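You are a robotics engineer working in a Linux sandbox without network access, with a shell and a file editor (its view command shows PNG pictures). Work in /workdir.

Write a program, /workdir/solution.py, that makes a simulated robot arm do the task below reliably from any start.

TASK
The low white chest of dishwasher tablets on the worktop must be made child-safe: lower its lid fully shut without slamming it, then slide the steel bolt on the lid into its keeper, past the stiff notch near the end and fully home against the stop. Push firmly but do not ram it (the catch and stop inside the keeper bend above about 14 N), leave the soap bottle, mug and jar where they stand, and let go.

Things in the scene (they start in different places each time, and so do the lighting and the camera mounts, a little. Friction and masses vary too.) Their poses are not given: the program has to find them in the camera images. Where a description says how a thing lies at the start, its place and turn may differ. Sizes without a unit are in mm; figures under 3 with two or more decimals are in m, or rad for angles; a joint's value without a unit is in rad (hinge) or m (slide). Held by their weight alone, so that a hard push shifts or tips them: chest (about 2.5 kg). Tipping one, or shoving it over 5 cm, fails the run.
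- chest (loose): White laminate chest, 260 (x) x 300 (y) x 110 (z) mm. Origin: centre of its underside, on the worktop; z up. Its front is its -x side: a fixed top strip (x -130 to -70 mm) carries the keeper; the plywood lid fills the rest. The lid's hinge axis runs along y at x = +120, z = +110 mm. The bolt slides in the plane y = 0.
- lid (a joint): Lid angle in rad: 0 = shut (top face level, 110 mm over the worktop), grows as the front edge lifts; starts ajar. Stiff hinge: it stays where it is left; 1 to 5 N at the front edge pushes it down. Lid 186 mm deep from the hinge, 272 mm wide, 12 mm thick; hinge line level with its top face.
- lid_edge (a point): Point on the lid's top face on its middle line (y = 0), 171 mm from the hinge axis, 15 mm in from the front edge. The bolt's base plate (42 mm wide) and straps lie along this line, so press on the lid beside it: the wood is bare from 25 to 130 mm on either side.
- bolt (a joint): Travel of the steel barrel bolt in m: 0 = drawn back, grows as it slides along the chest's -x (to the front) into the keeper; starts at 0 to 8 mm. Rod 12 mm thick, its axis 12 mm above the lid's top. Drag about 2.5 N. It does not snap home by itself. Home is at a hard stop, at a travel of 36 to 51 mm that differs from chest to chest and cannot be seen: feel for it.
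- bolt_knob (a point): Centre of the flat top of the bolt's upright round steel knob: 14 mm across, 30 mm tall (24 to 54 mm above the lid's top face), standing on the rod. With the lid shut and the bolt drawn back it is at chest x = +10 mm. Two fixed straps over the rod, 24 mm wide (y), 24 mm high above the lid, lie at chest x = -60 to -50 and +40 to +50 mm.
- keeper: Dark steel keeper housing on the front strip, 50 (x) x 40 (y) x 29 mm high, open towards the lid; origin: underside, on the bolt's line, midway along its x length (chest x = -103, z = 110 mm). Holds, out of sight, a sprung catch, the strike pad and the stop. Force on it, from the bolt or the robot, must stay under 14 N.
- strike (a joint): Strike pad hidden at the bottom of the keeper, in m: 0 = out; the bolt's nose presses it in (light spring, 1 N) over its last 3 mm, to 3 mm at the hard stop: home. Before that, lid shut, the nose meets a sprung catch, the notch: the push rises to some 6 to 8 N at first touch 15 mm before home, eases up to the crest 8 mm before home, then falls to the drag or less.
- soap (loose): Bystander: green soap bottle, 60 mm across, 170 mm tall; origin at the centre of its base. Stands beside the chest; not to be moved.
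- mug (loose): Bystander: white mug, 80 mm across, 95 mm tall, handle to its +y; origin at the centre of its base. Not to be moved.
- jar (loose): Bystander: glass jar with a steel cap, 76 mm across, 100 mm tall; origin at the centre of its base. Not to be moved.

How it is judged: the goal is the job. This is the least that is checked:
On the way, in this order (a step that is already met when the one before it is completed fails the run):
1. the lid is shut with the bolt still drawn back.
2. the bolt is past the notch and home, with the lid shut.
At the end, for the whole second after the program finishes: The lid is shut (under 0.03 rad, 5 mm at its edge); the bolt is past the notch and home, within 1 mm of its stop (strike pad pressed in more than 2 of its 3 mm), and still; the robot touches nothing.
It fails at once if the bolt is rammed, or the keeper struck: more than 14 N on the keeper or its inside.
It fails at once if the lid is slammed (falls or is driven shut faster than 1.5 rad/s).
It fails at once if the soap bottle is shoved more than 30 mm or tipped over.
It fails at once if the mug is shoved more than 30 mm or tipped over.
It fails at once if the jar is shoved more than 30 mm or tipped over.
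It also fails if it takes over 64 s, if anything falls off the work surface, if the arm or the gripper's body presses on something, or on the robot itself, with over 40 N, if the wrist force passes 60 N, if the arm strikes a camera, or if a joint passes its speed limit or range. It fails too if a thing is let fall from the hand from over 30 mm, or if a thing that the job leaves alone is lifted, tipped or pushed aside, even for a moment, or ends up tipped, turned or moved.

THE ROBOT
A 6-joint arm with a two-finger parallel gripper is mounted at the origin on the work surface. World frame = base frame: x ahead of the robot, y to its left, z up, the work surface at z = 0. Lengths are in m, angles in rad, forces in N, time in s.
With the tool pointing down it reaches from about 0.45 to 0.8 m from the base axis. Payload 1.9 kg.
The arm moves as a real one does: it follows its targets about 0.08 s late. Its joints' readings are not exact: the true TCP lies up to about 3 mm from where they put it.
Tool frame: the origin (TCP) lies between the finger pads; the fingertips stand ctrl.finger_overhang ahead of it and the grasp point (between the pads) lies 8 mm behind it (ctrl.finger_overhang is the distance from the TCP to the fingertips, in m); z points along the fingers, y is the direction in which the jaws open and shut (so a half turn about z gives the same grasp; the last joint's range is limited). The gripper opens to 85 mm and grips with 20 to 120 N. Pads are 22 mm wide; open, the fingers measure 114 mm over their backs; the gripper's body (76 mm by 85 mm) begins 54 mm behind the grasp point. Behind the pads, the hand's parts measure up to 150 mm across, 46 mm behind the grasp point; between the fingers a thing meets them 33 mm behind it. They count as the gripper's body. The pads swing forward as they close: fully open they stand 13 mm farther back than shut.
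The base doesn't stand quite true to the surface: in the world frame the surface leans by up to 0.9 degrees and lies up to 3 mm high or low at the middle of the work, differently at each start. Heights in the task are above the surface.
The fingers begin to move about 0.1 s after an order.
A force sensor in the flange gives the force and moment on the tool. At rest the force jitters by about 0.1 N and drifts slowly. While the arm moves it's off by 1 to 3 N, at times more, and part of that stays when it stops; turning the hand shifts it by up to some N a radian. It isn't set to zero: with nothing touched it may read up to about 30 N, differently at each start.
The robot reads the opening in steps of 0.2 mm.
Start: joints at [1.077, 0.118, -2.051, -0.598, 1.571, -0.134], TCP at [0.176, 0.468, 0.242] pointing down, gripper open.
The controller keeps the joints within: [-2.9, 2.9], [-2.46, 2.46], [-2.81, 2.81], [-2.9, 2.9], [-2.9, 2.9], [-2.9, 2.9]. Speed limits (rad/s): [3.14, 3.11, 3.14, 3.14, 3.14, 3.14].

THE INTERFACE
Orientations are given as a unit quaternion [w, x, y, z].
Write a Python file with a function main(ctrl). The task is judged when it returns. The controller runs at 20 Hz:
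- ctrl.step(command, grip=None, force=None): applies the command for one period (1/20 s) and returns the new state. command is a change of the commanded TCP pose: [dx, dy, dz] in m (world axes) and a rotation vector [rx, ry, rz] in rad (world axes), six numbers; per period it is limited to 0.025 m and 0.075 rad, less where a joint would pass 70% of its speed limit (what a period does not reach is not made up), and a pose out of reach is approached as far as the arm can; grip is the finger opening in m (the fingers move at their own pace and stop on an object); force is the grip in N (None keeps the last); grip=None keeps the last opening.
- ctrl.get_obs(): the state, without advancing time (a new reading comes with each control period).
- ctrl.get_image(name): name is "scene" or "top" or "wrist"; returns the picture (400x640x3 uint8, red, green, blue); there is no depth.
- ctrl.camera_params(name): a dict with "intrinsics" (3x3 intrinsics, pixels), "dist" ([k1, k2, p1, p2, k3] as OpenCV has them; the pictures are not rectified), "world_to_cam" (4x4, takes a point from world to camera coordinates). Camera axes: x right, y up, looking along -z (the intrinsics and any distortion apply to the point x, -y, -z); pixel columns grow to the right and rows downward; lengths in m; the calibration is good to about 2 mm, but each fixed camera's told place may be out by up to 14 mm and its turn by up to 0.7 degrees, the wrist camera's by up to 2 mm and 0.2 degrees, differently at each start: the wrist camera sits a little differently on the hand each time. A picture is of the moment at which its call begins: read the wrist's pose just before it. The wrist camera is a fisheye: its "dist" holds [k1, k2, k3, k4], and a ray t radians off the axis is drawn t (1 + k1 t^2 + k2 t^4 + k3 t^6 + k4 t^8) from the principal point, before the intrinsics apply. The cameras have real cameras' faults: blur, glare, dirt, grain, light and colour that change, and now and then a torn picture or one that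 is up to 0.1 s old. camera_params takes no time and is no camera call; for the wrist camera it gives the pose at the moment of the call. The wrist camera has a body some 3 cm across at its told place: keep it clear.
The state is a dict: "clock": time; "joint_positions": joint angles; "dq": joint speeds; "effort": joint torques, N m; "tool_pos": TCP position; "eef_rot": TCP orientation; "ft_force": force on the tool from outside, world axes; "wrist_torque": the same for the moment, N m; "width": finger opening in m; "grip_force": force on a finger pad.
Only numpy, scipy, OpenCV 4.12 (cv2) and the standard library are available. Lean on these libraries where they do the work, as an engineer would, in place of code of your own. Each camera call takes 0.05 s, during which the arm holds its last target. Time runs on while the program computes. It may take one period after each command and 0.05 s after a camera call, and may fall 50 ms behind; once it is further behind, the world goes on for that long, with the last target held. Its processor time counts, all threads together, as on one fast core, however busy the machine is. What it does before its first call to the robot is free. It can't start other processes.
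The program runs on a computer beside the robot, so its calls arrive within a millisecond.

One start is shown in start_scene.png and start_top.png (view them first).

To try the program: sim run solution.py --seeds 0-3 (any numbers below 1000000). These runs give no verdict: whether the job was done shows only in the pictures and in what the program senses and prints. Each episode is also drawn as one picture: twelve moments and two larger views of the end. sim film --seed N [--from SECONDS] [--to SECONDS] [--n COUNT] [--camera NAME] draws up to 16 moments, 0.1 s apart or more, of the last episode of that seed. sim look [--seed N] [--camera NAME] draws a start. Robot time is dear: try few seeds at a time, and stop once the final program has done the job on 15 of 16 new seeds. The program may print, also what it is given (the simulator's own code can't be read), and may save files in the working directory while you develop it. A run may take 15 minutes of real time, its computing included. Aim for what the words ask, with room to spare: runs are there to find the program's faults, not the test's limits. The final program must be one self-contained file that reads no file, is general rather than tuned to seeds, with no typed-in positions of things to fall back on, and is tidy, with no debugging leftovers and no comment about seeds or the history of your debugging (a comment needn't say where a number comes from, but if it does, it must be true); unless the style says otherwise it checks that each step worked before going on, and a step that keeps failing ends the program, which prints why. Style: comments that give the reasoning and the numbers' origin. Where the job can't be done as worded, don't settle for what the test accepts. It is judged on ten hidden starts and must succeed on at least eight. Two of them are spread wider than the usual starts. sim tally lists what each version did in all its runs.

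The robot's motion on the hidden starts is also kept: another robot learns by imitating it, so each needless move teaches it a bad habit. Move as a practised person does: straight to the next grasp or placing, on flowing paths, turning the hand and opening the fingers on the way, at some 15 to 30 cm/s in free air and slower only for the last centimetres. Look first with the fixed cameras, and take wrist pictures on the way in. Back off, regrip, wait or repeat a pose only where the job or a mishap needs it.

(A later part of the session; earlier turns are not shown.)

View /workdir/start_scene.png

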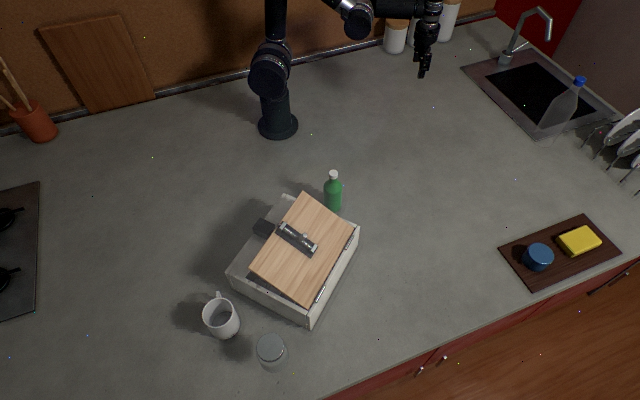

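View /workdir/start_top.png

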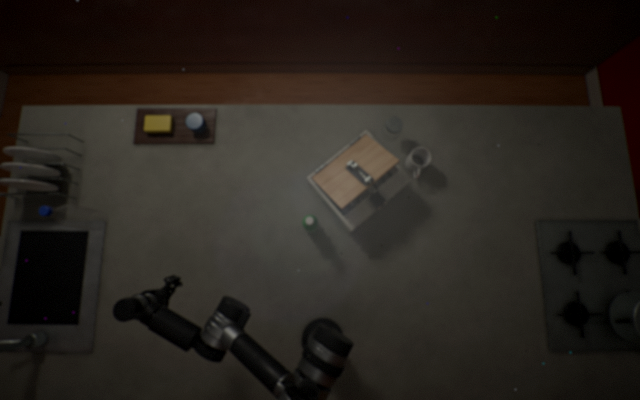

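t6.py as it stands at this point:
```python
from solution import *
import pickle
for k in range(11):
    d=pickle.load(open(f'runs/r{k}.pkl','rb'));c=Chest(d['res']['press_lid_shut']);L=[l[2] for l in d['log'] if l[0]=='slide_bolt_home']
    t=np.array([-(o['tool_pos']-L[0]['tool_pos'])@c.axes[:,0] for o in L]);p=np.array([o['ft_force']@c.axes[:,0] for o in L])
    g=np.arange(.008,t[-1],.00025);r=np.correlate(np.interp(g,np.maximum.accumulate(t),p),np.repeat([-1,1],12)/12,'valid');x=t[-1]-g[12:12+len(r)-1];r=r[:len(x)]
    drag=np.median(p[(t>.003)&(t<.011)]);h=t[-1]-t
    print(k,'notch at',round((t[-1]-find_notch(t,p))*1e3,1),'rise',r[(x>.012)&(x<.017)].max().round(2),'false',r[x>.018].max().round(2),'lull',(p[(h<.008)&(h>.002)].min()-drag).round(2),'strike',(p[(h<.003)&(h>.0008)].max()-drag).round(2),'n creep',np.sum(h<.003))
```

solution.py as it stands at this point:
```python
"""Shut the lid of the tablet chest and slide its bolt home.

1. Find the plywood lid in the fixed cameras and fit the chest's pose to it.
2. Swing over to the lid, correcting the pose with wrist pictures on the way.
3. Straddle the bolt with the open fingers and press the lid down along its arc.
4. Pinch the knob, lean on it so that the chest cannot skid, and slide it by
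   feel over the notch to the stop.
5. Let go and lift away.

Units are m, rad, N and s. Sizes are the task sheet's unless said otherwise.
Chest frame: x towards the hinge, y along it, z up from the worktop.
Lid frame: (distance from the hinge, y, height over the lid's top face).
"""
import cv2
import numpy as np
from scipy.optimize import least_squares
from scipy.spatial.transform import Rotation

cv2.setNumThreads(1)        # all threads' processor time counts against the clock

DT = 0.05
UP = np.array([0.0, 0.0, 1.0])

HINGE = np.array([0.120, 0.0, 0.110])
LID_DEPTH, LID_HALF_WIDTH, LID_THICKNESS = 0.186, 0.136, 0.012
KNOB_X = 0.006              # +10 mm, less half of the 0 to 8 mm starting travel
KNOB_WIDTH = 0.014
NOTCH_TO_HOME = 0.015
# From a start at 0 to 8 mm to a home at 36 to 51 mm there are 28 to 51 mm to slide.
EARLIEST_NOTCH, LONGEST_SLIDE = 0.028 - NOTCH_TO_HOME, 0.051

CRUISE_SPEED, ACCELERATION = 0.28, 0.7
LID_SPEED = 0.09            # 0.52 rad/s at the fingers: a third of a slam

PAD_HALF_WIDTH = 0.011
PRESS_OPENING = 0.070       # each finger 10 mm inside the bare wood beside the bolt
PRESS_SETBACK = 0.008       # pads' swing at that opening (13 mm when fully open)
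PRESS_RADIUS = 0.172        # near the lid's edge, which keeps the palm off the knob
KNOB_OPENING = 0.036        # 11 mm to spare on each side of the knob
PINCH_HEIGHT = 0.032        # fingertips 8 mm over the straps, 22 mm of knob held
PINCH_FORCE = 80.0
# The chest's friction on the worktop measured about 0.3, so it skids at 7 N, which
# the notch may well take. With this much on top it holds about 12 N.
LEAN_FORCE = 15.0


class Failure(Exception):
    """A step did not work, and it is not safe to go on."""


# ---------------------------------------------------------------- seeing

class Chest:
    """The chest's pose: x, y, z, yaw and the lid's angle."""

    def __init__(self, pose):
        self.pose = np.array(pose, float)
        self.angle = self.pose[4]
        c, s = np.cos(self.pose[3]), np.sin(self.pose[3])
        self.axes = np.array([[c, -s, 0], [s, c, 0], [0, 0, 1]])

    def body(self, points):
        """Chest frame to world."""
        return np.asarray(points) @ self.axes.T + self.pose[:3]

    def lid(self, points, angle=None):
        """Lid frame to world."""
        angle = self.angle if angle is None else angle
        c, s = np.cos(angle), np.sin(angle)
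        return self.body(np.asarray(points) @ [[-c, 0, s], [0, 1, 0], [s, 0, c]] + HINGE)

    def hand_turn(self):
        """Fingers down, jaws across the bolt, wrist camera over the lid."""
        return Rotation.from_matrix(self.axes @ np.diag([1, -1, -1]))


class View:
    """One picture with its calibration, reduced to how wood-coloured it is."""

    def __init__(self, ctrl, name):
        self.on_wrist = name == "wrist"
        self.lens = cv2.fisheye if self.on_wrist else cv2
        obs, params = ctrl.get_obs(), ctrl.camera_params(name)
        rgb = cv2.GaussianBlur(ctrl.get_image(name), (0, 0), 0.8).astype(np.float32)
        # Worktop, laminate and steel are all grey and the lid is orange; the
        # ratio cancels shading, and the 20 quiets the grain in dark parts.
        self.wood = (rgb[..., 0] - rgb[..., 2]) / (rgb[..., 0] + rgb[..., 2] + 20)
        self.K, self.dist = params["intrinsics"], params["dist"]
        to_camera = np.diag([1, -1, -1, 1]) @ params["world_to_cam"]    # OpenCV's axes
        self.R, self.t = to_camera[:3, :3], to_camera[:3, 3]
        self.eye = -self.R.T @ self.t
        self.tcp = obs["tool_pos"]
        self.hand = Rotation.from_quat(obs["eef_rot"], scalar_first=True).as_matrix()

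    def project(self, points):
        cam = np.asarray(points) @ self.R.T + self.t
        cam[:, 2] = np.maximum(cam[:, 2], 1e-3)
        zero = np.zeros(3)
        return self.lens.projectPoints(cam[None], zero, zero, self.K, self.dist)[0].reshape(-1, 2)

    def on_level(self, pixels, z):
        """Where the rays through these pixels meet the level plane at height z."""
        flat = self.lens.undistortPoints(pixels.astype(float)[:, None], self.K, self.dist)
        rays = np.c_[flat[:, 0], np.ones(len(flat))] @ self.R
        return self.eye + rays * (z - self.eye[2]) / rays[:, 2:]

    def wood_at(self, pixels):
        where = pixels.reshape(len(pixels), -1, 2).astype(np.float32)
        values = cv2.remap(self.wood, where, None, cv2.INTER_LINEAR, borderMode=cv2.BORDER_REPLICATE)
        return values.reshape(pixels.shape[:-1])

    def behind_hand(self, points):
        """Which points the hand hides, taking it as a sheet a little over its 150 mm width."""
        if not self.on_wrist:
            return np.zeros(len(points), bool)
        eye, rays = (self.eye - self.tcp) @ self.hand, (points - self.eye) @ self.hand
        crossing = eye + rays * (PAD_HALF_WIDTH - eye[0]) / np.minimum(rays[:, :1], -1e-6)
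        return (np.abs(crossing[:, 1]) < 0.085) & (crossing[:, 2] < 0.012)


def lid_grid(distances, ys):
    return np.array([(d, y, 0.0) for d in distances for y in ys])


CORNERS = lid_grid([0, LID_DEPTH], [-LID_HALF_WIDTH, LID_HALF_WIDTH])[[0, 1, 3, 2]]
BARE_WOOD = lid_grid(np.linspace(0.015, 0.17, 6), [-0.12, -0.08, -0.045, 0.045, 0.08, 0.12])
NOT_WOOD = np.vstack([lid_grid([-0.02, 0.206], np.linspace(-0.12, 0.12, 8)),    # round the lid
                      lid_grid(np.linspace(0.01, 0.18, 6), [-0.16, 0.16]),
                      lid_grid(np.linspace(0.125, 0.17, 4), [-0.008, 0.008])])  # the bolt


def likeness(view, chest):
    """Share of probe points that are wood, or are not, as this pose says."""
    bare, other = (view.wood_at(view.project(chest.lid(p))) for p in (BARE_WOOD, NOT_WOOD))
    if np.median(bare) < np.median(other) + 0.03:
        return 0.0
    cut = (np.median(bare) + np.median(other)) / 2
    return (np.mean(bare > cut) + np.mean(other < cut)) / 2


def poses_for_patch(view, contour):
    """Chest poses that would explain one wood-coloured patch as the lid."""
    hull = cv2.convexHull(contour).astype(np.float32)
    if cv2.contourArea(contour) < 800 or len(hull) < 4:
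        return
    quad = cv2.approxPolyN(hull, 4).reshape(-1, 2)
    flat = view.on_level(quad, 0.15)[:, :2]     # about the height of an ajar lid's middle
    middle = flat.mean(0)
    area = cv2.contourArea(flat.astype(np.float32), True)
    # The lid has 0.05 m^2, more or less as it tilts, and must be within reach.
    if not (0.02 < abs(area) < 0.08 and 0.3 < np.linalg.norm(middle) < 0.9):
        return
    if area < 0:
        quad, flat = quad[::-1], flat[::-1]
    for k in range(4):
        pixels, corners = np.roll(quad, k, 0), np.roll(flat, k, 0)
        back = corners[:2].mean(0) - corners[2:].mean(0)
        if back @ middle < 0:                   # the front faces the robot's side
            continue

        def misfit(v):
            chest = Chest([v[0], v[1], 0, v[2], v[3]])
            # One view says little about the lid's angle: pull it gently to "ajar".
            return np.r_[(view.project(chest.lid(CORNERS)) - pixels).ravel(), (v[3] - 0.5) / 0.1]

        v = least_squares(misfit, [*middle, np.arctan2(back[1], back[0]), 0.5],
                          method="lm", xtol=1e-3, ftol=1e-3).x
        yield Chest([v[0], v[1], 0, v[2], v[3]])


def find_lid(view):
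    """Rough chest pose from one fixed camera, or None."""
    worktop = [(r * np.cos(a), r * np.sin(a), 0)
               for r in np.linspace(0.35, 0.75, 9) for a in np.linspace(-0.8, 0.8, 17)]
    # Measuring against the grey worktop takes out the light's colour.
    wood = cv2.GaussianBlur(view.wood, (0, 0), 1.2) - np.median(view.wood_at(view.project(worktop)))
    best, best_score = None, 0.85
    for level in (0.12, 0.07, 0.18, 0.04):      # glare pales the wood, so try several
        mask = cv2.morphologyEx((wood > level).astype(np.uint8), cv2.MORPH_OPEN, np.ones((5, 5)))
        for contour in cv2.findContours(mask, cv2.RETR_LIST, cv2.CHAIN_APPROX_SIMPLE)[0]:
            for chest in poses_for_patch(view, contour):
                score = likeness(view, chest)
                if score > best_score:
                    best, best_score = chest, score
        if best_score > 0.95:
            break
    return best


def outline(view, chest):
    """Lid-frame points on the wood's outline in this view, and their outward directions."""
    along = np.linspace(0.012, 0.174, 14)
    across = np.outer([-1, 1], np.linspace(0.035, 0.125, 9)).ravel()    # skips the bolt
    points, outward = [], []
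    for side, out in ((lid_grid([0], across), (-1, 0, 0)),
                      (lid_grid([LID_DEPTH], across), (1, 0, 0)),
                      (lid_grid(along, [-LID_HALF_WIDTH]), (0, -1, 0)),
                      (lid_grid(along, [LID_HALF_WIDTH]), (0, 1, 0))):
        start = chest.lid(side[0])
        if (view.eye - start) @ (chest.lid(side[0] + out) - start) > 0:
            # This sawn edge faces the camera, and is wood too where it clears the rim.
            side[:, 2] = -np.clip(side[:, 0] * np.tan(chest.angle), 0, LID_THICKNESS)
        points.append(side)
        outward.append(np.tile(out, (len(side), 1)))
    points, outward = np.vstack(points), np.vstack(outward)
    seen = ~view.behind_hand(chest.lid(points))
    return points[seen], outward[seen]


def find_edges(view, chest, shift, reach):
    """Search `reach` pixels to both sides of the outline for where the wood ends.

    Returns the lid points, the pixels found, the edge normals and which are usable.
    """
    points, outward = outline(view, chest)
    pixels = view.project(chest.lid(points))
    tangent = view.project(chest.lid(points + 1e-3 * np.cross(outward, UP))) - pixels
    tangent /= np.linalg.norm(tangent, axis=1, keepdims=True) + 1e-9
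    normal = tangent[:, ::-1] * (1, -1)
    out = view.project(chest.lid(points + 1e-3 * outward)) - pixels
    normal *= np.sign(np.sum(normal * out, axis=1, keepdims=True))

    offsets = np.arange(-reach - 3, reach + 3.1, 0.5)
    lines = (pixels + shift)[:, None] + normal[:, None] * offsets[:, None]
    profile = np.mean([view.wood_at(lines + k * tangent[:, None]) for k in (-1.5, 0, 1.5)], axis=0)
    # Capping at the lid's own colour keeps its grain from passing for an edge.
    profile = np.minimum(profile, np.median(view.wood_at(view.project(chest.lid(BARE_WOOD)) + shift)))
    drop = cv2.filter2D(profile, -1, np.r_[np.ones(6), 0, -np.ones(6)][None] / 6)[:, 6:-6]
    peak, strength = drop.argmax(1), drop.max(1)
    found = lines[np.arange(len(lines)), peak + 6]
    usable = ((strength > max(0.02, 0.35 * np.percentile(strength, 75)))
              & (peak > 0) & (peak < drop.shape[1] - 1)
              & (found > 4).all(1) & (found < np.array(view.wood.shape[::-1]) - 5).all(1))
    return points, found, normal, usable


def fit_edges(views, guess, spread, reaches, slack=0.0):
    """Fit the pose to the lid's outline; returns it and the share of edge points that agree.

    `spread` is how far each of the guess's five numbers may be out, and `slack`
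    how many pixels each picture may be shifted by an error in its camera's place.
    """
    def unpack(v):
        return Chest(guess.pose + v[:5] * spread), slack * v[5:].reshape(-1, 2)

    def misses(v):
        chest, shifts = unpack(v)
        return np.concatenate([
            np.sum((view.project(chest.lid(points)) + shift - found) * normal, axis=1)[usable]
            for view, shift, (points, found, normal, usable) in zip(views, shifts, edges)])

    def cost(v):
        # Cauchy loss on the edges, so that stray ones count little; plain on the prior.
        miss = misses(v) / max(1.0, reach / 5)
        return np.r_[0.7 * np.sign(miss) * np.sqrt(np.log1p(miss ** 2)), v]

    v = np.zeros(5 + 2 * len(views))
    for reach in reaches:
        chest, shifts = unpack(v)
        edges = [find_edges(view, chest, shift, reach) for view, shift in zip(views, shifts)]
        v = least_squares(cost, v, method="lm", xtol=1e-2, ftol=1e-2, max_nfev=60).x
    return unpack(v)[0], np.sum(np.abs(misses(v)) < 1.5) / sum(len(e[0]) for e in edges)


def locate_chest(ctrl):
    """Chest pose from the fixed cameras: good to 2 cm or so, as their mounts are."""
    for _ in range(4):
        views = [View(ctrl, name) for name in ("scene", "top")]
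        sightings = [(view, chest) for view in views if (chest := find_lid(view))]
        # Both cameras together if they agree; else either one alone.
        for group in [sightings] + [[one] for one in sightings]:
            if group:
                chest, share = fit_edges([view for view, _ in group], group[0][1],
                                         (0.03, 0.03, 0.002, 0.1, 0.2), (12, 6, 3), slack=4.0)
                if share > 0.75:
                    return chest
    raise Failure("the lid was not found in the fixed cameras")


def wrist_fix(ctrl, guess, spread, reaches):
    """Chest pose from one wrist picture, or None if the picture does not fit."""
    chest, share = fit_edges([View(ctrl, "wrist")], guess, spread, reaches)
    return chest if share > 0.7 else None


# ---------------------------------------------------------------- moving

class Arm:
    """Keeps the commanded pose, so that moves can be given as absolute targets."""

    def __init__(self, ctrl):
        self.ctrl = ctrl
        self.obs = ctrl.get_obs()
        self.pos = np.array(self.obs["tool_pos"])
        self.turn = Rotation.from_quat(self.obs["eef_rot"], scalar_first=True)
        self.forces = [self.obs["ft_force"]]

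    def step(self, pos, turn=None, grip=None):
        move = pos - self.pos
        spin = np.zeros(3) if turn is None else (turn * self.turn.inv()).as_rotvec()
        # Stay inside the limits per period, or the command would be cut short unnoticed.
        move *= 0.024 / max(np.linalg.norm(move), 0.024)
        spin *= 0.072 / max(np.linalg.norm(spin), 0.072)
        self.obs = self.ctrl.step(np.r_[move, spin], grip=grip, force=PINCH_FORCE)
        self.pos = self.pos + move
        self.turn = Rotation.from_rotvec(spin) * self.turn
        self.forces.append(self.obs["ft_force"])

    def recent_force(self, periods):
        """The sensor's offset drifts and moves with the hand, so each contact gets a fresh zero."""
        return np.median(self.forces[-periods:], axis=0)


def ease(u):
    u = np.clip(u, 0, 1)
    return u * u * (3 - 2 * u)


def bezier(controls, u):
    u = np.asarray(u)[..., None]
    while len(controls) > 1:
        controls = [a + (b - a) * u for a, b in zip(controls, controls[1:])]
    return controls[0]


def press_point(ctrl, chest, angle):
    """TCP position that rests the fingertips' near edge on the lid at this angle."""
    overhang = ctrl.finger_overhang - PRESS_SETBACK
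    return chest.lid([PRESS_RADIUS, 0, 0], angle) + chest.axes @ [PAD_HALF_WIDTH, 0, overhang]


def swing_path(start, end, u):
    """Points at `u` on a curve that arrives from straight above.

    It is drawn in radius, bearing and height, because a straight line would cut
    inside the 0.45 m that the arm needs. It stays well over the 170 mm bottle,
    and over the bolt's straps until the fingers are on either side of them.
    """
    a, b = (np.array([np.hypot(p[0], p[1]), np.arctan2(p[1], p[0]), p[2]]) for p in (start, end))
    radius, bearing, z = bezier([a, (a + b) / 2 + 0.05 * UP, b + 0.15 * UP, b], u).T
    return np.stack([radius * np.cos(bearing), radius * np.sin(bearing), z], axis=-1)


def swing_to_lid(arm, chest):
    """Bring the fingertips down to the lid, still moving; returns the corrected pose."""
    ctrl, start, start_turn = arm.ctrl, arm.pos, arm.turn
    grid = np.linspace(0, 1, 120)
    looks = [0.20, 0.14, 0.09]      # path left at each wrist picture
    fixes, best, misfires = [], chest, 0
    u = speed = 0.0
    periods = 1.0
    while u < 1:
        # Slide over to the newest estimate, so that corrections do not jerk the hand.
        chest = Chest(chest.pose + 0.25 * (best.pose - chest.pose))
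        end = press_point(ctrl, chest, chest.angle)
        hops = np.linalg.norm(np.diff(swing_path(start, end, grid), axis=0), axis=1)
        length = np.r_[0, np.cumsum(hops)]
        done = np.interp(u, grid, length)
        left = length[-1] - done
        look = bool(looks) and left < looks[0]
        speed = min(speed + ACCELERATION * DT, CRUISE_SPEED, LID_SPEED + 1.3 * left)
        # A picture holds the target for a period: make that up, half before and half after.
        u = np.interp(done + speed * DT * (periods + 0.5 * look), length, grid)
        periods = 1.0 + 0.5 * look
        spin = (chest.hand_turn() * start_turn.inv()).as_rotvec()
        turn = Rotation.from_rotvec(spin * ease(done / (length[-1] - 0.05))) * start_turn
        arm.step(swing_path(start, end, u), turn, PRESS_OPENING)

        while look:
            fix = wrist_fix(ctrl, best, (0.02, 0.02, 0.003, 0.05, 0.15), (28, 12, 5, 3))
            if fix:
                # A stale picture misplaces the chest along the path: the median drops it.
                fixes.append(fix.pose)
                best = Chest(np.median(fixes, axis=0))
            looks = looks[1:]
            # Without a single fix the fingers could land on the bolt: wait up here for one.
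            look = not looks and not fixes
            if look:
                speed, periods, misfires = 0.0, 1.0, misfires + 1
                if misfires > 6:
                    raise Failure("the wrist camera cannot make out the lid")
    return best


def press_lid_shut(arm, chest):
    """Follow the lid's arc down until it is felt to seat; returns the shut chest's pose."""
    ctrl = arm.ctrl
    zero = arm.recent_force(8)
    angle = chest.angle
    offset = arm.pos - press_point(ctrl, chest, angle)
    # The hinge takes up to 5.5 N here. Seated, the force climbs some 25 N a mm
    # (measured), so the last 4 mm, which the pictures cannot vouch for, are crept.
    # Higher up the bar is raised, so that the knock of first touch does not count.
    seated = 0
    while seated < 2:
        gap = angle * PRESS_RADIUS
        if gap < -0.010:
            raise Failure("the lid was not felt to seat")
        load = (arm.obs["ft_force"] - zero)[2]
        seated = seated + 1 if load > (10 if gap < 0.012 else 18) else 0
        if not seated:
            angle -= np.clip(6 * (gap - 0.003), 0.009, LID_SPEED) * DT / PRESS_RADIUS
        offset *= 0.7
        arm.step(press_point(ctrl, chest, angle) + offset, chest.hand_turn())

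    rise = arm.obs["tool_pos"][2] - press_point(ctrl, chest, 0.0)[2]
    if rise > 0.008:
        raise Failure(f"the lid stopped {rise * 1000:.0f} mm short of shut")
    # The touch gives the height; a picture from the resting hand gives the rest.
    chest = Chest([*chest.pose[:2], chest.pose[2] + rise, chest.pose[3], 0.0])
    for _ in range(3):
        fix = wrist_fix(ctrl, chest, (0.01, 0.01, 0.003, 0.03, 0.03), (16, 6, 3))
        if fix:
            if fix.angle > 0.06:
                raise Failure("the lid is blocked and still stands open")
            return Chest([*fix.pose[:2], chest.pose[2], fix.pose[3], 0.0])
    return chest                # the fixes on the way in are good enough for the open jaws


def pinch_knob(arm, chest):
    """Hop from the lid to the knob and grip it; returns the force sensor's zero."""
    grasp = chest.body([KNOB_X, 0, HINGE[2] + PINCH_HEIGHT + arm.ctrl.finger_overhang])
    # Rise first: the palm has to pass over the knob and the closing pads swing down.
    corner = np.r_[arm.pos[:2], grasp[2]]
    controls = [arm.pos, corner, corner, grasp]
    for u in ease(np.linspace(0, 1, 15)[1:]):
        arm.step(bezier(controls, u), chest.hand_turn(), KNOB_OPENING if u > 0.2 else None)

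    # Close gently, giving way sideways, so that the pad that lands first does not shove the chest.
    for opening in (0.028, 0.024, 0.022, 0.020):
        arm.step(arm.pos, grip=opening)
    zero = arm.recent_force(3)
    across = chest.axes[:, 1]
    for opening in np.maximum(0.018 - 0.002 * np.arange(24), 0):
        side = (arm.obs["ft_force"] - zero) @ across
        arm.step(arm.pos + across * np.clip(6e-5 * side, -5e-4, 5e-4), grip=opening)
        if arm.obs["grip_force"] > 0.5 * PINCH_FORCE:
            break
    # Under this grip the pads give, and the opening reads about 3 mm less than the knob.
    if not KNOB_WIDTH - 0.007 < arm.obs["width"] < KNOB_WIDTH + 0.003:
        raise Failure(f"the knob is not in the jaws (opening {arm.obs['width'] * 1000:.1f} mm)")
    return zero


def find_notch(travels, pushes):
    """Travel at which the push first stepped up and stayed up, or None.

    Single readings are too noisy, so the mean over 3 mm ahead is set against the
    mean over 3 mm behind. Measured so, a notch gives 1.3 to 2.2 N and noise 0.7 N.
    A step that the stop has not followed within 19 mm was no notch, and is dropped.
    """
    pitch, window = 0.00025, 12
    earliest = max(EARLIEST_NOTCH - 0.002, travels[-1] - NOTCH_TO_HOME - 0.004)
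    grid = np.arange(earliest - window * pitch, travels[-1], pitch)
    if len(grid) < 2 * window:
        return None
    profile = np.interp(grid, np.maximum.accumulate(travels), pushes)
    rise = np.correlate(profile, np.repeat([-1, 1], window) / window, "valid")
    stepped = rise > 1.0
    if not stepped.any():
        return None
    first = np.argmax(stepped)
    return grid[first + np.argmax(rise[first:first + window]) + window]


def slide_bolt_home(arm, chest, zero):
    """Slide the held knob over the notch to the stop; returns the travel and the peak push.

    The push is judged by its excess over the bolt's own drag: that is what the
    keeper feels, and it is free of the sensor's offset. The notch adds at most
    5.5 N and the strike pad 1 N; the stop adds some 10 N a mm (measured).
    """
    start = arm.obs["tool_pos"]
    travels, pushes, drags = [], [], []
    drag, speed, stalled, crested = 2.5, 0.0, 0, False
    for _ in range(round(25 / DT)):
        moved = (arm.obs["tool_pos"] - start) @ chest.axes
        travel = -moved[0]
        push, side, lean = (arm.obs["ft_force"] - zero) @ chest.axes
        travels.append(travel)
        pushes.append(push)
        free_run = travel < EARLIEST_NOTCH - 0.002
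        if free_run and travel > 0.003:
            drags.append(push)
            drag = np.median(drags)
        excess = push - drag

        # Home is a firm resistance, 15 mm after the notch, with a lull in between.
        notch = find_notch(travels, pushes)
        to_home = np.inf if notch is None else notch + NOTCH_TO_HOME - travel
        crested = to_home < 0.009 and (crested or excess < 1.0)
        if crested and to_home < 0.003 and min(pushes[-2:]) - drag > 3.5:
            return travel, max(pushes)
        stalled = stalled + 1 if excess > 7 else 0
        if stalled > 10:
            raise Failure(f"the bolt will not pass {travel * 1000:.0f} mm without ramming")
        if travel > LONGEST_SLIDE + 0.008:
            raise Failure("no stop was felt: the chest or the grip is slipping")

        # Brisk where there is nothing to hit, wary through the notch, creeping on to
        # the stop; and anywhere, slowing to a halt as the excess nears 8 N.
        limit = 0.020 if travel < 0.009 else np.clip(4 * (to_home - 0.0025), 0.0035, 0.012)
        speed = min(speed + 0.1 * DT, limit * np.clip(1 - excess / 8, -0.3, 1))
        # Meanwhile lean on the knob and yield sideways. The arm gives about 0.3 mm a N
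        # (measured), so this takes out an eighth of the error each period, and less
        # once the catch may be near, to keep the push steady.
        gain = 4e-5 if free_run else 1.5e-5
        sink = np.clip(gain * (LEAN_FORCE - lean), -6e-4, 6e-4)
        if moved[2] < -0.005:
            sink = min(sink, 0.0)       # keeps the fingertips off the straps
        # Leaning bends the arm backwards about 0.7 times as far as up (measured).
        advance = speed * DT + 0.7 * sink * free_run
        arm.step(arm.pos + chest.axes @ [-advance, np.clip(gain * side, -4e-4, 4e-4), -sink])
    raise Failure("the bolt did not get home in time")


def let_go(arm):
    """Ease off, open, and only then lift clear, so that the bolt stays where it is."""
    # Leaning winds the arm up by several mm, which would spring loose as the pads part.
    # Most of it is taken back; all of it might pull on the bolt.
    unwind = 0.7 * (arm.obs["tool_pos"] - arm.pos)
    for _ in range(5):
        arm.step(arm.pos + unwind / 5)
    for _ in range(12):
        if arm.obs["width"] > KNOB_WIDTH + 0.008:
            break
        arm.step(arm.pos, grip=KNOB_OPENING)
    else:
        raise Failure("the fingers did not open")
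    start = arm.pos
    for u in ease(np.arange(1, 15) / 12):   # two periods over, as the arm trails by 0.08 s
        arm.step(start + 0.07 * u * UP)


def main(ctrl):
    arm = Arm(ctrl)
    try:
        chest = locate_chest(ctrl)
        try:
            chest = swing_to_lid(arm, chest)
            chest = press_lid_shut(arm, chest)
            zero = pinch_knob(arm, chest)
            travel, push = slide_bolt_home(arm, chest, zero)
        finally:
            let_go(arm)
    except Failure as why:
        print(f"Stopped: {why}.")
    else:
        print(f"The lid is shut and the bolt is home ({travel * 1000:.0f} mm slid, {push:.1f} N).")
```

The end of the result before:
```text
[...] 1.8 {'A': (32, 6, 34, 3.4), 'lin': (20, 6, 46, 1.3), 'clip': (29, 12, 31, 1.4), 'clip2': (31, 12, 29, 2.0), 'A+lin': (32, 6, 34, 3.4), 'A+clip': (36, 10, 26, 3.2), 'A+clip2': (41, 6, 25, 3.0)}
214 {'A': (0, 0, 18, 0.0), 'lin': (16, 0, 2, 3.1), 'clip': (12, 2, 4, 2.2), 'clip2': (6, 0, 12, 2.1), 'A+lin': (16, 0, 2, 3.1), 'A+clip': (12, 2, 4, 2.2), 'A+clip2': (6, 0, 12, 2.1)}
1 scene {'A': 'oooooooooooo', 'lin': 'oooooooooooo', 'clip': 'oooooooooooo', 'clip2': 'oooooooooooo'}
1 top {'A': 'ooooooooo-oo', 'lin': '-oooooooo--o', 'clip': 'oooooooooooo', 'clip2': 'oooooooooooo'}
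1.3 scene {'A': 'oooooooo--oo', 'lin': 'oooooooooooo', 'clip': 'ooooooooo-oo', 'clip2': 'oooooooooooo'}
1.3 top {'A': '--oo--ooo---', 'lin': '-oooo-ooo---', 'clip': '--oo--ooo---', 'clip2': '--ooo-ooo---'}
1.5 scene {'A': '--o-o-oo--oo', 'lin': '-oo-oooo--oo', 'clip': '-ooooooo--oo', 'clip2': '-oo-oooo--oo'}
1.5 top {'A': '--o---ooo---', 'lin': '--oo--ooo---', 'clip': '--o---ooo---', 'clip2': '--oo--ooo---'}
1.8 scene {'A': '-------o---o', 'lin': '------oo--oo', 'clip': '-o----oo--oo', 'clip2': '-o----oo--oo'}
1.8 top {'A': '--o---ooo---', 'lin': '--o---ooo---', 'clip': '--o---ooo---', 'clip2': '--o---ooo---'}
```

```bash
cd /workdir; python3 - <<'E'
s=open('solution.py').read()
def rep(a,b):
    global s
    assert s.count(a)==1,a
    s=s.replace(a,b)
rep('''"""
import cv2
''','''"""
import copy

import cv2
''')
rep('''        self.wood = (rgb[..., 0] - rgb[..., 2]) / (rgb[..., 0] + rgb[..., 2] + 20)
''','''        self.red, blue = rgb[..., 0], rgb[..., 2]
        self.wood = (self.red - blue) / (self.red + blue + 20)
''')
rep('''    def project(self, points):
''','''    def readings(self):
        """This view, then two others of the same picture for when it is over-exposed.

        A burnt-out lid loses its colour, but is then the brightest thing about:
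        one reading credits brightness, the other a clipped red channel.
        """
        yield self
        for credit in (0.35 * self.red / 255, 0.12 * np.clip((self.red - 235) / 18, 0, 1)):
            other = copy.copy(self)
            other.wood = self.wood + credit
            yield other

    def project(self, points):
''')
a=s.index('        """Which points the hand hides'); b=s.index("        if not self.on_wrist:")
s=s[:a]+'''        """Which points the hand hides, taking it as a sheet with 1 cm to spare all round."""\n'''+s[b:]
rep('''        return (np.abs(crossing[:, 1]) < 0.085) & (crossing[:, 2] < 0.012)
''','''        # It widens from 100 mm over the fingertips to 150 mm at the knuckles.
        half_width = np.minimum(0.058 - 0.6 * crossing[:, 2], 0.085)
        return (np.abs(crossing[:, 1]) < half_width) & (crossing[:, 2] < 0.010)
''')
rep('''        views = [View(ctrl, name) for name in ("scene", "top")]
        sightings = [(view, chest) for view in views if (chest := find_lid(view))]
''','''        sightings = []
        for name in ("scene", "top"):
            for view in View(ctrl, name).readings():
                if chest := find_lid(view):
                    sightings.append((view, chest))
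                    break
''')
rep('''    chest, share = fit_edges([View(ctrl, "wrist")], guess, spread, reaches)
    return chest if share > 0.7 else None
''','''    best, best_share = None, 0.65
    for view in View(ctrl, "wrist").readings():
        chest, share = fit_edges([view], guess, spread, reaches)
        if share > best_share:
            best, best_share = chest, share
        if best_share > 0.8:
            break
    return best
''')
rep("(0.01, 0.01, 0.003, 0.03, 0.03), (16, 6, 3))","(0.01, 0.01, 0.003, 0.03, 0.03), (24, 8, 3))")
open('solution.py','w').write(s)
E
cat > t9.py <<'E'
from solution import *
import pickle,time
np.set_printoptions(suppress=True,linewidth=220)
rng=np.random.default_rng(1)
class F:
    def __init__(s,p,g): s.p=p;s.im=np.clip(p[4]*float(g),0,255).astype(np.uint8)
    def get_obs(s): return s.p[3]
    def camera_params(s,n): return s.p[2]
    def get_image(s,n): return s.im
for g in (1,1.4,1.8,0):
    r=[0,0,0];sh=[];tm=0
    for k in range(13):
        d=pickle.load(open(f'runs/r{k}.pkl','rb'));ref=d['res'].get('swing_to_lid',np.array([.6,-.0285,.001,.556,.42]))
        for i,p in enumerate([p for p in d['pics'] if p[0]=='swing_to_lid']):
            t=time.process_time()
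            c=wrist_fix(F(p,g),Chest(ref+rng.uniform(-1,1,5)*[.02,.02,.004,.04,.12]),(0.02, 0.02, 0.003, 0.05, 0.15), (28, 12, 5, 3));tm=max(tm,time.process_time()-t)
            e=c and c.lid([.172,0,0])-Chest(ref).lid([.172,0,0]);j=2 if c is None else int(np.linalg.norm(e)>.006);r[j]+=1
            if j==1: print('  ',g,k,i,(e*1e3).round())
        for p in [p for p in d['pics'] if p[0]=='press_lid_shut']:
            ref=d['res']['press_lid_shut'];c=wrist_fix(F(p,g),Chest(ref+rng.uniform(-1,1,5)*[.008,.014,.001,.02,0]),(0.01, 0.01, 0.003, 0.03, 0.03), (24, 8, 3))
            sh.append('-' if c is None else '%.1f/%.2f'%(np.linalg.norm((c.pose-ref)[:2])*1e3,c.angle))
    print(g,r,round(tm,3),*sh)
E
python3 t9.py; python3 stress.py 2>&1 | head -6
```

```text
   1 5 0 [ -3. -18.  -0.]
   1 9 1 [  1. -11.  -0.]
   1 10 0 [ -2. -18.   1.]
   1 12 4 [ -5. -11.  -8.]
1 [41, 4, 0] 0.033 0.2/0.01 0.4/0.01 0.2/0.00 0.1/0.01 0.2/0.01 0.2/-0.00 0.1/0.00 0.2/-0.00 0.1/0.01 0.1/0.01 0.5/-0.00 0.1/-0.01
   1.4 5 0 [ -3. -18.  -0.]
   1.4 9 1 [ 3. -9.  2.]
   1.4 10 0 [ -1. -17.   3.]
1.4 [31, 3, 11] 0.034 0.2/0.01 10.3/0.01 7.0/0.01 0.3/0.00 0.4/0.01 0.4/-0.01 0.0/0.01 0.5/-0.00 0.0/0.01 10.3/0.01 0.7/-0.01 0.4/-0.01
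   1.8 2 0 [ 0. 10. 10.]
   1.8 3 0 [ 6. 13. 11.]
   1.8 5 0 [ -1. -16.   1.]
   1.8 10 0 [ 3. -6. 14.]
1.8 [20, 4, 21] 0.038 0.9/0.00 9.0/0.01 0.9/0.00 1.5/-0.00 11.8/0.02 0.6/-0.01 1.0/0.00 9.0/-0.00 0.1/0.01 10.7/0.01 - 10.3/0.01
0 [0, 0, 45] 0.022 - - - - - - - - - - - -
plain 0/0/0 t3/0/5 s9/0/-2 0/0/0 t4/0/2 s25/0/1 0/0/0 t7/0/-13 s22/0/-1 0/0/0 t4/0/0 s10/0/0 0/0/0 t2/0/4 s5/0/0 0/0/0 t3/1/0 s3/-1/0 0/0/0 t6/0/-5 s5/0/1 0/0/0 t4/0/1 s6/0/0 0/0/0 t13/-1/-13 s2/0/2 0/0/0 t7/0/5 s18/0/-2 0/0/0 t5/0/0 s12/0/0 0/0/0 t14/0/-20 s10/0/0
x1.5 FAIL 13/0/-10 0/0/-1 17/0/-4 4/0/1 2/1/0 0/0/0 0/0/0 3/0/2 FAIL 5/0/1 15/0/-20
x2 16/0/0 18/1/6 FAIL FAIL FAIL 3/0/3 FAIL FAIL 3/0/-20 FAIL 10/0/2 FAIL
dark 0/0/0 2/0/0 3/0/0 0/0/0 1/0/0 1/0/0 0/0/0 0/0/0 1/0/0 10/0/10 0/0/0 1/0/0
warm 2/0/5 0/0/1 0/0/0 0/0/0 1/0/-1 3/0/-2 0/0/0 0/0/0 0/0/-1 9/0/6 3/0/-2 2/0/-2
cold 2/0/0 0/0/0 1/0/0 0/0/0 0/0/0 2/0/0 0/0/0 0/0/0 0/0/0 3/0/-2 0/0/0 0/0/0
```

```bash
cd /workdir; python3 - <<'E'
s=open('solution.py').read()
a='''    for _ in range(3):
        fix = wrist_fix(ctrl, chest, (0.01, 0.01, 0.003, 0.03, 0.03), (24, 8, 3))
'''
assert a in s
s=s.replace(a,'''    # Search narrowly first: in glare the chest's rim, 10 mm out, can pass for the lid's edge.
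    for reach in (7, 7, 24):
        fix = wrist_fix(ctrl, chest, (0.01, 0.01, 0.003, 0.03, 0.03), (reach, 5, 3))
''')
open('solution.py','w').write(s)
s=open('t9.py').read()
s=s.replace("[.008,.014,.001,.02,0]","[.002,.0045,.001,.01,0]").replace("(24, 8, 3)","(7,5,3)").replace("(1,1.4,1.8,0)","(1,1.4,1.4,1.8)").replace("if j==1: print","if 0: print")
open('t9.py','w').write(s)
E
python3 t9.py; cat solution.py wrap.py > dbg.py; sim run dbg.py --seeds 214 | grep -v drawn;  python3 summ.py 13 13
```

```text
1 [41, 4, 0] 0.031 0.1/0.00 0.3/0.01 0.2/0.00 0.0/0.01 0.1/0.01 0.1/-0.00 0.0/0.00 0.1/-0.00 0.1/0.01 0.1/0.01 0.1/-0.00 0.1/-0.01
1.4 [31, 3, 11] 0.035 0.2/0.00 10.3/0.01 0.8/-0.00 0.3/0.01 0.4/0.01 0.1/-0.00 0.0/0.01 0.4/-0.00 0.1/0.01 1.2/0.01 0.5/-0.00 0.4/-0.01
1.4 [31, 3, 11] 0.033 0.1/0.00 0.8/0.01 0.9/-0.00 0.2/0.01 0.5/0.01 0.3/-0.00 0.1/0.00 0.5/-0.00 0.2/0.01 1.1/0.01 0.5/-0.01 0.4/-0.01
1.8 [19, 4, 22] 0.034 1.0/0.00 4.6/0.01 0.9/-0.00 7.5/0.01 1.2/0.01 0.6/-0.01 0.9/0.01 1.0/-0.00 0.1/0.01 1.6/0.00 0.7/-0.00 1.0/-0.00
seed 214: ran (12.9 s)
  peaks (forces smoothed over 0.04 s; joint_speed as a share of its limit): {'wrist_N': 23.19, 'joint_speed': 0.19}
  printed:
    The lid is shut and the bolt is home (39 mm slid, 7.6 N).
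    run 13
1 run
13 pose [ 0.6  -0.03 -0.    0.56  0.43] coarse [  1. -11.   1.   8. -53.] shut-swing [ 3.2  3.8 -0.   4.1] q [0.91, 0.67, 0.78, 0.84, 0.5, 0.76, 0.78, 0.61, 0.76, 0.74, 0.79, 0.65, 0.78]
   T 11.5 lidF 20.9 hopF [2.8 2.7 3.1] travel 39.4 push max 8.6 letgo min -0.2 side 6.4 y -0.4 dz -0.6 chest moved [-3.6  0.9  4.4] lid 0.005
```

```bash
cd /workdir; python3 - <<'E'
s=open('solution.py').read()
a='''            return Chest([*fix.pose[:2], chest.pose[2], fix.pose[3], 0.0])
'''
assert a in s
s=s.replace(a,'''            # Lengthwise this picture rests on the hinge edge alone, so it may add only 3 mm.
            along, across, _ = (fix.pose[:3] - chest.pose[:3]) @ chest.axes
            return Chest([*chest.body([np.clip(along, -0.003, 0.003), across, 0]), fix.pose[3], 0.0])
''').replace("rests on the hinge edge alone, so","rests mostly on the hinge edge, so")
open('solution.py','w').write(s)
E
sim run solution.py --seeds 300-307 | grep -v -e printed -e drawn
```

```text
seed 300: ran (12.5 s)
  peaks (forces smoothed over 0.04 s; joint_speed as a share of its limit): {'wrist_N': 23.83, 'joint_speed': 0.22}
    The lid is shut and the bolt is home (43 mm slid, 7.6 N).
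seed 301: ran (12.75 s)
  peaks (forces smoothed over 0.04 s; joint_speed as a share of its limit): {'wrist_N': 19.82, 'joint_speed': 0.2}
    The lid is shut and the bolt is home (38 mm slid, 6.8 N).
seed 302: ran (12.7 s)
  peaks (forces smoothed over 0.04 s; joint_speed as a share of its limit): {'wrist_N': 19.08, 'joint_speed': 0.21}
    The lid is shut and the bolt is home (38 mm slid, 7.8 N).
seed 303: ran (13.15 s)
  peaks (forces smoothed over 0.04 s; joint_speed as a share of its limit): {'wrist_N': 19.04, 'joint_speed': 0.21}
    The lid is shut and the bolt is home (35 mm slid, 7.1 N).
seed 304: ran (11.4 s)
  peaks (forces smoothed over 0.04 s; joint_speed as a share of its limit): {'wrist_N': 22.76, 'joint_speed': 0.21}
    The lid is shut and the bolt is home (34 mm slid, 7.7 N).
seed 305: ran (12.7 s)
  peaks (forces smoothed over 0.04 s; joint_speed as a share of its limit): {'wrist_N': 20.57, 'joint_speed': 0.22}
    The lid is shut and the bolt is home (46 mm slid, 7.7 N).
seed 306: ran (12.8 s)
  peaks (forces smoothed over 0.04 s; joint_speed as a share of its limit): {'wrist_N': 21.08, 'joint_speed': 0.2}
    The lid is shut and the bolt is home (39 mm slid, 6.9 N).
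seed 307: ran (11.5 s)
  peaks (forces smoothed over 0.04 s; joint_speed as a share of its limit): {'wrist_N': 18.75, 'joint_speed': 0.24}
    The lid is shut and the bolt is home (33 mm slid, 7.1 N).
8 run
```

```bash
cd /workdir; sim run solution.py --seeds 308-315 | grep -v -e printed -e drawn; sim tally | tail -2; python3 - <<'E'
import cv2,glob,re,numpy as np
ims=[]
for s in range(300,316):
    f=sorted(glob.glob(f'pics/film_*_{s}.png'))[0]
    im=cv2.imread(f); a=im[675+80:675+330,130:470]; b=np.vstack([cv2.resize(im[0:225,0:300],(167,125)),cv2.resize(im[450:675,900:1200],(167,125))])
    ims.append(np.hstack([a,b]))
cv2.imwrite('w.png',np.vstack([np.hstack(ims[i:i+4]) for i in range(0,16,4)]))
E
sed -n 1,135p solution.py; tail -55 solution.py
```

View /workdir/w.png

```text
seed 308: ran (13.2 s)
  peaks (forces smoothed over 0.04 s; joint_speed as a share of its limit): {'wrist_N': 19.78, 'joint_speed': 0.2}
    The lid is shut and the bolt is home (41 mm slid, 6.4 N).
seed 309: ran (12.7 s)
  peaks (forces smoothed over 0.04 s; joint_speed as a share of its limit): {'wrist_N': 22.42, 'joint_speed': 0.2}
    The lid is shut and the bolt is home (45 mm slid, 8.0 N).
seed 310: ran (11.2 s)
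  peaks (forces smoothed over 0.04 s; joint_speed as a share of its limit): {'wrist_N': 23.63, 'joint_speed': 0.2}
    The lid is shut and the bolt is home (34 mm slid, 8.2 N).
seed 311: ran (13.1 s)
  peaks (forces smoothed over 0.04 s; joint_speed as a share of its limit): {'wrist_N': 20.71, 'joint_speed': 0.2}
    The lid is shut and the bolt is home (43 mm slid, 7.5 N).
seed 312: ran (13.75 s)
  peaks (forces smoothed over 0.04 s; joint_speed as a share of its limit): {'wrist_N': 17.99, 'joint_speed': 0.19}
    The lid is shut and the bolt is home (43 mm slid, 7.4 N).
seed 313: ran (12.6 s)
  peaks (forces smoothed over 0.04 s; joint_speed as a share of its limit): {'wrist_N': 23.13, 'joint_speed': 0.21}
    The lid is shut and the bolt is home (37 mm slid, 6.6 N).
seed 314: ran (13.55 s)
  peaks (forces smoothed over 0.04 s; joint_speed as a share of its limit): {'wrist_N': 23.59, 'joint_speed': 0.2}
    The lid is shut and the bolt is home (37 mm slid, 7.4 N).
seed 315: ran (13.15 s)
  peaks (forces smoothed over 0.04 s; joint_speed as a share of its limit): {'wrist_N': 29.31, 'joint_speed': 0.24}
    The lid is shut and the bolt is home (46 mm slid, 7.6 N).
8 run
version 9, dbg.py: 1 runs, on seeds 214; peak wrist force 23 N, highest fall 0 mm, largest shift of a thing to be left alone 0 mm
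version 10, solution.py as it stands: 16 runs, on seeds 300-315; peak wrist force 29 N, highest fall 0 mm, largest shift of a thing to be left alone 0 mm
"""Shut the lid of the tablet chest and slide its bolt home.

1. Find the plywood lid in the fixed cameras and fit the chest's pose to it.
2. Swing over to the lid, correcting the pose with wrist pictures on the way.
3. Straddle the bolt with the open fingers and press the lid down along its arc.
4. Pinch the knob, lean on it so that the chest cannot skid, and slide it by
   feel over the notch to the stop.
5. Let go and lift away.

Units are m, rad, N and s. Sizes are the task sheet's unless said otherwise.
Chest frame: x towards the hinge, y along it, z up from the worktop.
Lid frame: (distance from the hinge, y, height over the lid's top face).
"""
import copy

import cv2
import numpy as np
from scipy.optimize import least_squares
from scipy.spatial.transform import Rotation

cv2.setNumThreads(1)        # all threads' processor time counts against the clock

DT = 0.05
UP = np.array([0.0, 0.0, 1.0])

HINGE = np.array([0.120, 0.0, 0.110])
LID_DEPTH, LID_HALF_WIDTH, LID_THICKNESS = 0.186, 0.136, 0.012
KNOB_X = 0.006              # +10 mm, less half of the 0 to 8 mm starting travel
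KNOB_WIDTH = 0.014
NOTCH_TO_HOME = 0.015
# From a start at 0 to 8 mm to a home at 36 to 51 mm there are 28 to 51 mm to slide.
EARLIEST_NOTCH, LONGEST_SLIDE = 0.028 - NOTCH_TO_HOME, 0.051

CRUISE_SPEED, ACCELERATION = 0.28, 0.7
LID_SPEED = 0.09            # 0.52 rad/s at the fingers: a third of a slam

PAD_HALF_WIDTH = 0.011
PRESS_OPENING = 0.070       # each finger 10 mm inside the bare wood beside the bolt
PRESS_SETBACK = 0.008       # pads' swing at that opening (13 mm when fully open)
PRESS_RADIUS = 0.172        # near the lid's edge, which keeps the palm off the knob
KNOB_OPENING = 0.036        # 11 mm to spare on each side of the knob
PINCH_HEIGHT = 0.032        # fingertips 8 mm over the straps, 22 mm of knob held
PINCH_FORCE = 80.0
# The chest's friction on the worktop measured about 0.3, so it skids at 7 N, which
# the notch may well take. With this much on top it holds about 12 N.
LEAN_FORCE = 15.0


class Failure(Exception):
    """A step did not work, and it is not safe to go on."""


# ---------------------------------------------------------------- seeing

class Chest:
    """The chest's pose: x, y, z, yaw and the lid's angle."""

    def __init__(self, pose):
        self.pose = np.array(pose, float)
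        self.angle = self.pose[4]
        c, s = np.cos(self.pose[3]), np.sin(self.pose[3])
        self.axes = np.array([[c, -s, 0], [s, c, 0], [0, 0, 1]])

    def body(self, points):
        """Chest frame to world."""
        return np.asarray(points) @ self.axes.T + self.pose[:3]

    def lid(self, points, angle=None):
        """Lid frame to world."""
        angle = self.angle if angle is None else angle
        c, s = np.cos(angle), np.sin(angle)
        return self.body(np.asarray(points) @ [[-c, 0, s], [0, 1, 0], [s, 0, c]] + HINGE)

    def hand_turn(self):
        """Fingers down, jaws across the bolt, wrist camera over the lid."""
        return Rotation.from_matrix(self.axes @ np.diag([1, -1, -1]))


class View:
    """One picture with its calibration, reduced to how wood-coloured it is."""

    def __init__(self, ctrl, name):
        self.on_wrist = name == "wrist"
        self.lens = cv2.fisheye if self.on_wrist else cv2
        obs, params = ctrl.get_obs(), ctrl.camera_params(name)
        rgb = cv2.GaussianBlur(ctrl.get_image(name), (0, 0), 0.8).astype(np.float32)
        # Worktop, laminate and steel are all grey and the lid is orange; the
        # ratio cancels shading, and the 20 quiets the grain in dark parts.
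        self.red, blue = rgb[..., 0], rgb[..., 2]
        self.wood = (self.red - blue) / (self.red + blue + 20)
        self.K, self.dist = params["intrinsics"], params["dist"]
        to_camera = np.diag([1, -1, -1, 1]) @ params["world_to_cam"]    # OpenCV's axes
        self.R, self.t = to_camera[:3, :3], to_camera[:3, 3]
        self.eye = -self.R.T @ self.t
        self.tcp = obs["tool_pos"]
        self.hand = Rotation.from_quat(obs["eef_rot"], scalar_first=True).as_matrix()

    def readings(self):
        """This view, then two others of the same picture for when it is over-exposed.

        A burnt-out lid loses its colour, but is then the brightest thing about:
        one reading credits brightness, the other a clipped red channel.
        """
        yield self
        for credit in (0.35 * self.red / 255, 0.12 * np.clip((self.red - 235) / 18, 0, 1)):
            other = copy.copy(self)
            other.wood = self.wood + credit
            yield other

    def project(self, points):
        cam = np.asarray(points) @ self.R.T + self.t
        cam[:, 2] = np.maximum(cam[:, 2], 1e-3)
        zero = np.zeros(3)
        return self.lens.projectPoints(cam[None], zero, zero, self.K, self.dist)[0].reshape(-1, 2)

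    def on_level(self, pixels, z):
        """Where the rays through these pixels meet the level plane at height z."""
        flat = self.lens.undistortPoints(pixels.astype(float)[:, None], self.K, self.dist)
        rays = np.c_[flat[:, 0], np.ones(len(flat))] @ self.R
        return self.eye + rays * (z - self.eye[2]) / rays[:, 2:]

    def wood_at(self, pixels):
        where = pixels.reshape(len(pixels), -1, 2).astype(np.float32)
        values = cv2.remap(self.wood, where, None, cv2.INTER_LINEAR, borderMode=cv2.BORDER_REPLICATE)
        return values.reshape(pixels.shape[:-1])

    def behind_hand(self, points):
        """Which points the hand hides, taking it as a sheet with 1 cm to spare all round."""
        if not self.on_wrist:
            return np.zeros(len(points), bool)
        eye, rays = (self.eye - self.tcp) @ self.hand, (points - self.eye) @ self.hand
        crossing = eye + rays * (PAD_HALF_WIDTH - eye[0]) / np.minimum(rays[:, :1], -1e-6)
        # It widens from 100 mm over the fingertips to 150 mm at the knuckles.
        half_width = np.minimum(0.058 - 0.6 * crossing[:, 2], 0.085)
        return (np.abs(crossing[:, 1]) < half_width) & (crossing[:, 2] < 0.010)
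        if stalled > 10:
            raise Failure(f"the bolt will not pass {travel * 1000:.0f} mm without ramming")
        if travel > LONGEST_SLIDE + 0.008:
            raise Failure("no stop was felt: the chest or the grip is slipping")

        # Brisk where there is nothing to hit, wary through the notch, creeping on to
        # the stop; and anywhere, slowing to a halt as the excess nears 8 N.
        limit = 0.020 if travel < 0.009 else np.clip(4 * (to_home - 0.0025), 0.0035, 0.012)
        speed = min(speed + 0.1 * DT, limit * np.clip(1 - excess / 8, -0.3, 1))
        # Meanwhile lean on the knob and yield sideways. The arm gives about 0.3 mm a N
        # (measured), so this takes out an eighth of the error each period, and less
        # once the catch may be near, to keep the push steady.
        gain = 4e-5 if free_run else 1.5e-5
        sink = np.clip(gain * (LEAN_FORCE - lean), -6e-4, 6e-4)
        if moved[2] < -0.005:
            sink = min(sink, 0.0)       # keeps the fingertips off the straps
        # Leaning bends the arm backwards about 0.7 times as far as up (measured).
        advance = speed * DT + 0.7 * sink * free_run
        arm.step(arm.pos + chest.axes @ [-advance, np.clip(gain * side, -4e-4, 4e-4), -sink])
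    raise Failure("the bolt did not get home in time")


def let_go(arm):
    """Ease off, open, and only then lift clear, so that the bolt stays where it is."""
    # Leaning winds the arm up by several mm, which would spring loose as the pads part.
    # Most of it is taken back; all of it might pull on the bolt.
    unwind = 0.7 * (arm.obs["tool_pos"] - arm.pos)
    for _ in range(5):
        arm.step(arm.pos + unwind / 5)
    for _ in range(12):
        if arm.obs["width"] > KNOB_WIDTH + 0.008:
            break
        arm.step(arm.pos, grip=KNOB_OPENING)
    else:
        raise Failure("the fingers did not open")
    start = arm.pos
    for u in ease(np.arange(1, 15) / 12):   # two periods over, as the arm trails by 0.08 s
        arm.step(start + 0.07 * u * UP)


def main(ctrl):
    arm = Arm(ctrl)
    try:
        chest = locate_chest(ctrl)
        try:
            chest = swing_to_lid(arm, chest)
            chest = press_lid_shut(arm, chest)
            zero = pinch_knob(arm, chest)
            travel, push = slide_bolt_home(arm, chest, zero)
        finally:
            let_go(arm)
    except Failure as why:
        print(f"Stopped: {why}.")
    else:
        print(f"The lid is shut and the bolt is home ({travel * 1000:.0f} mm slid, {push:.1f} N).")
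```

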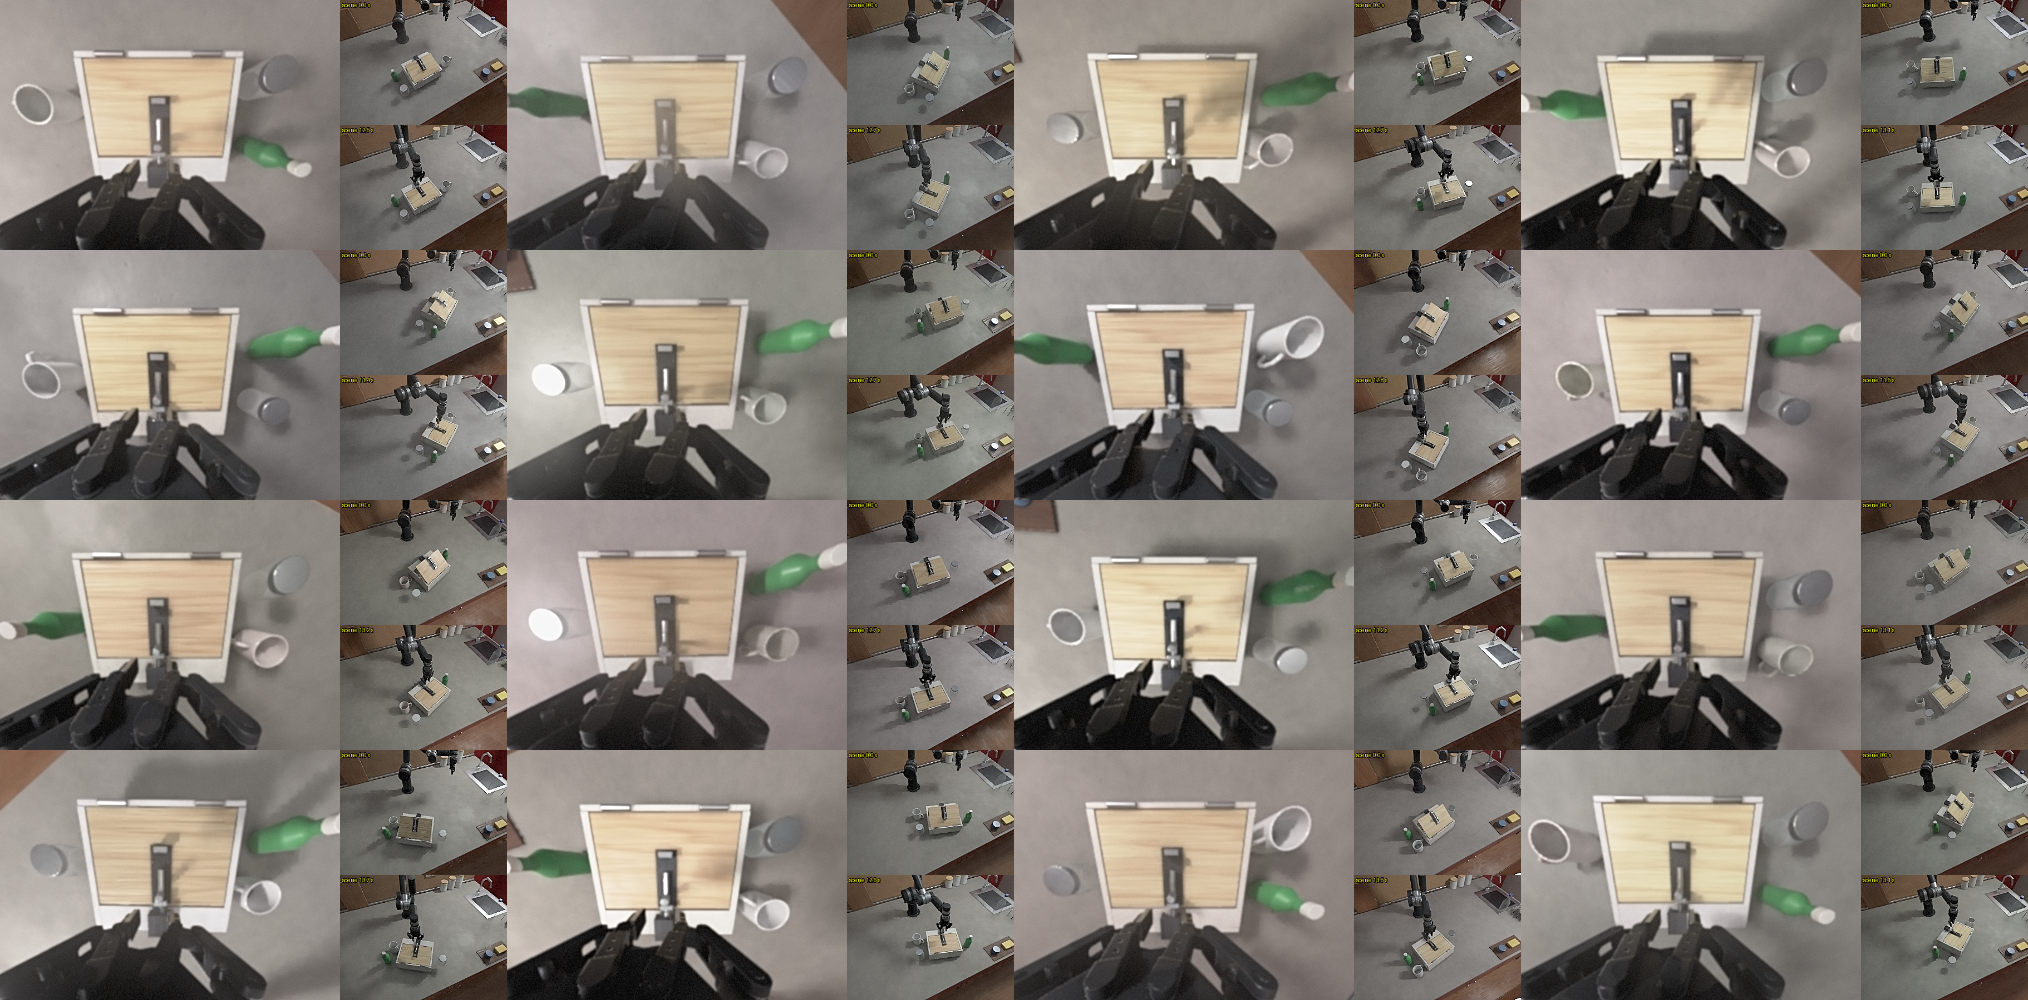

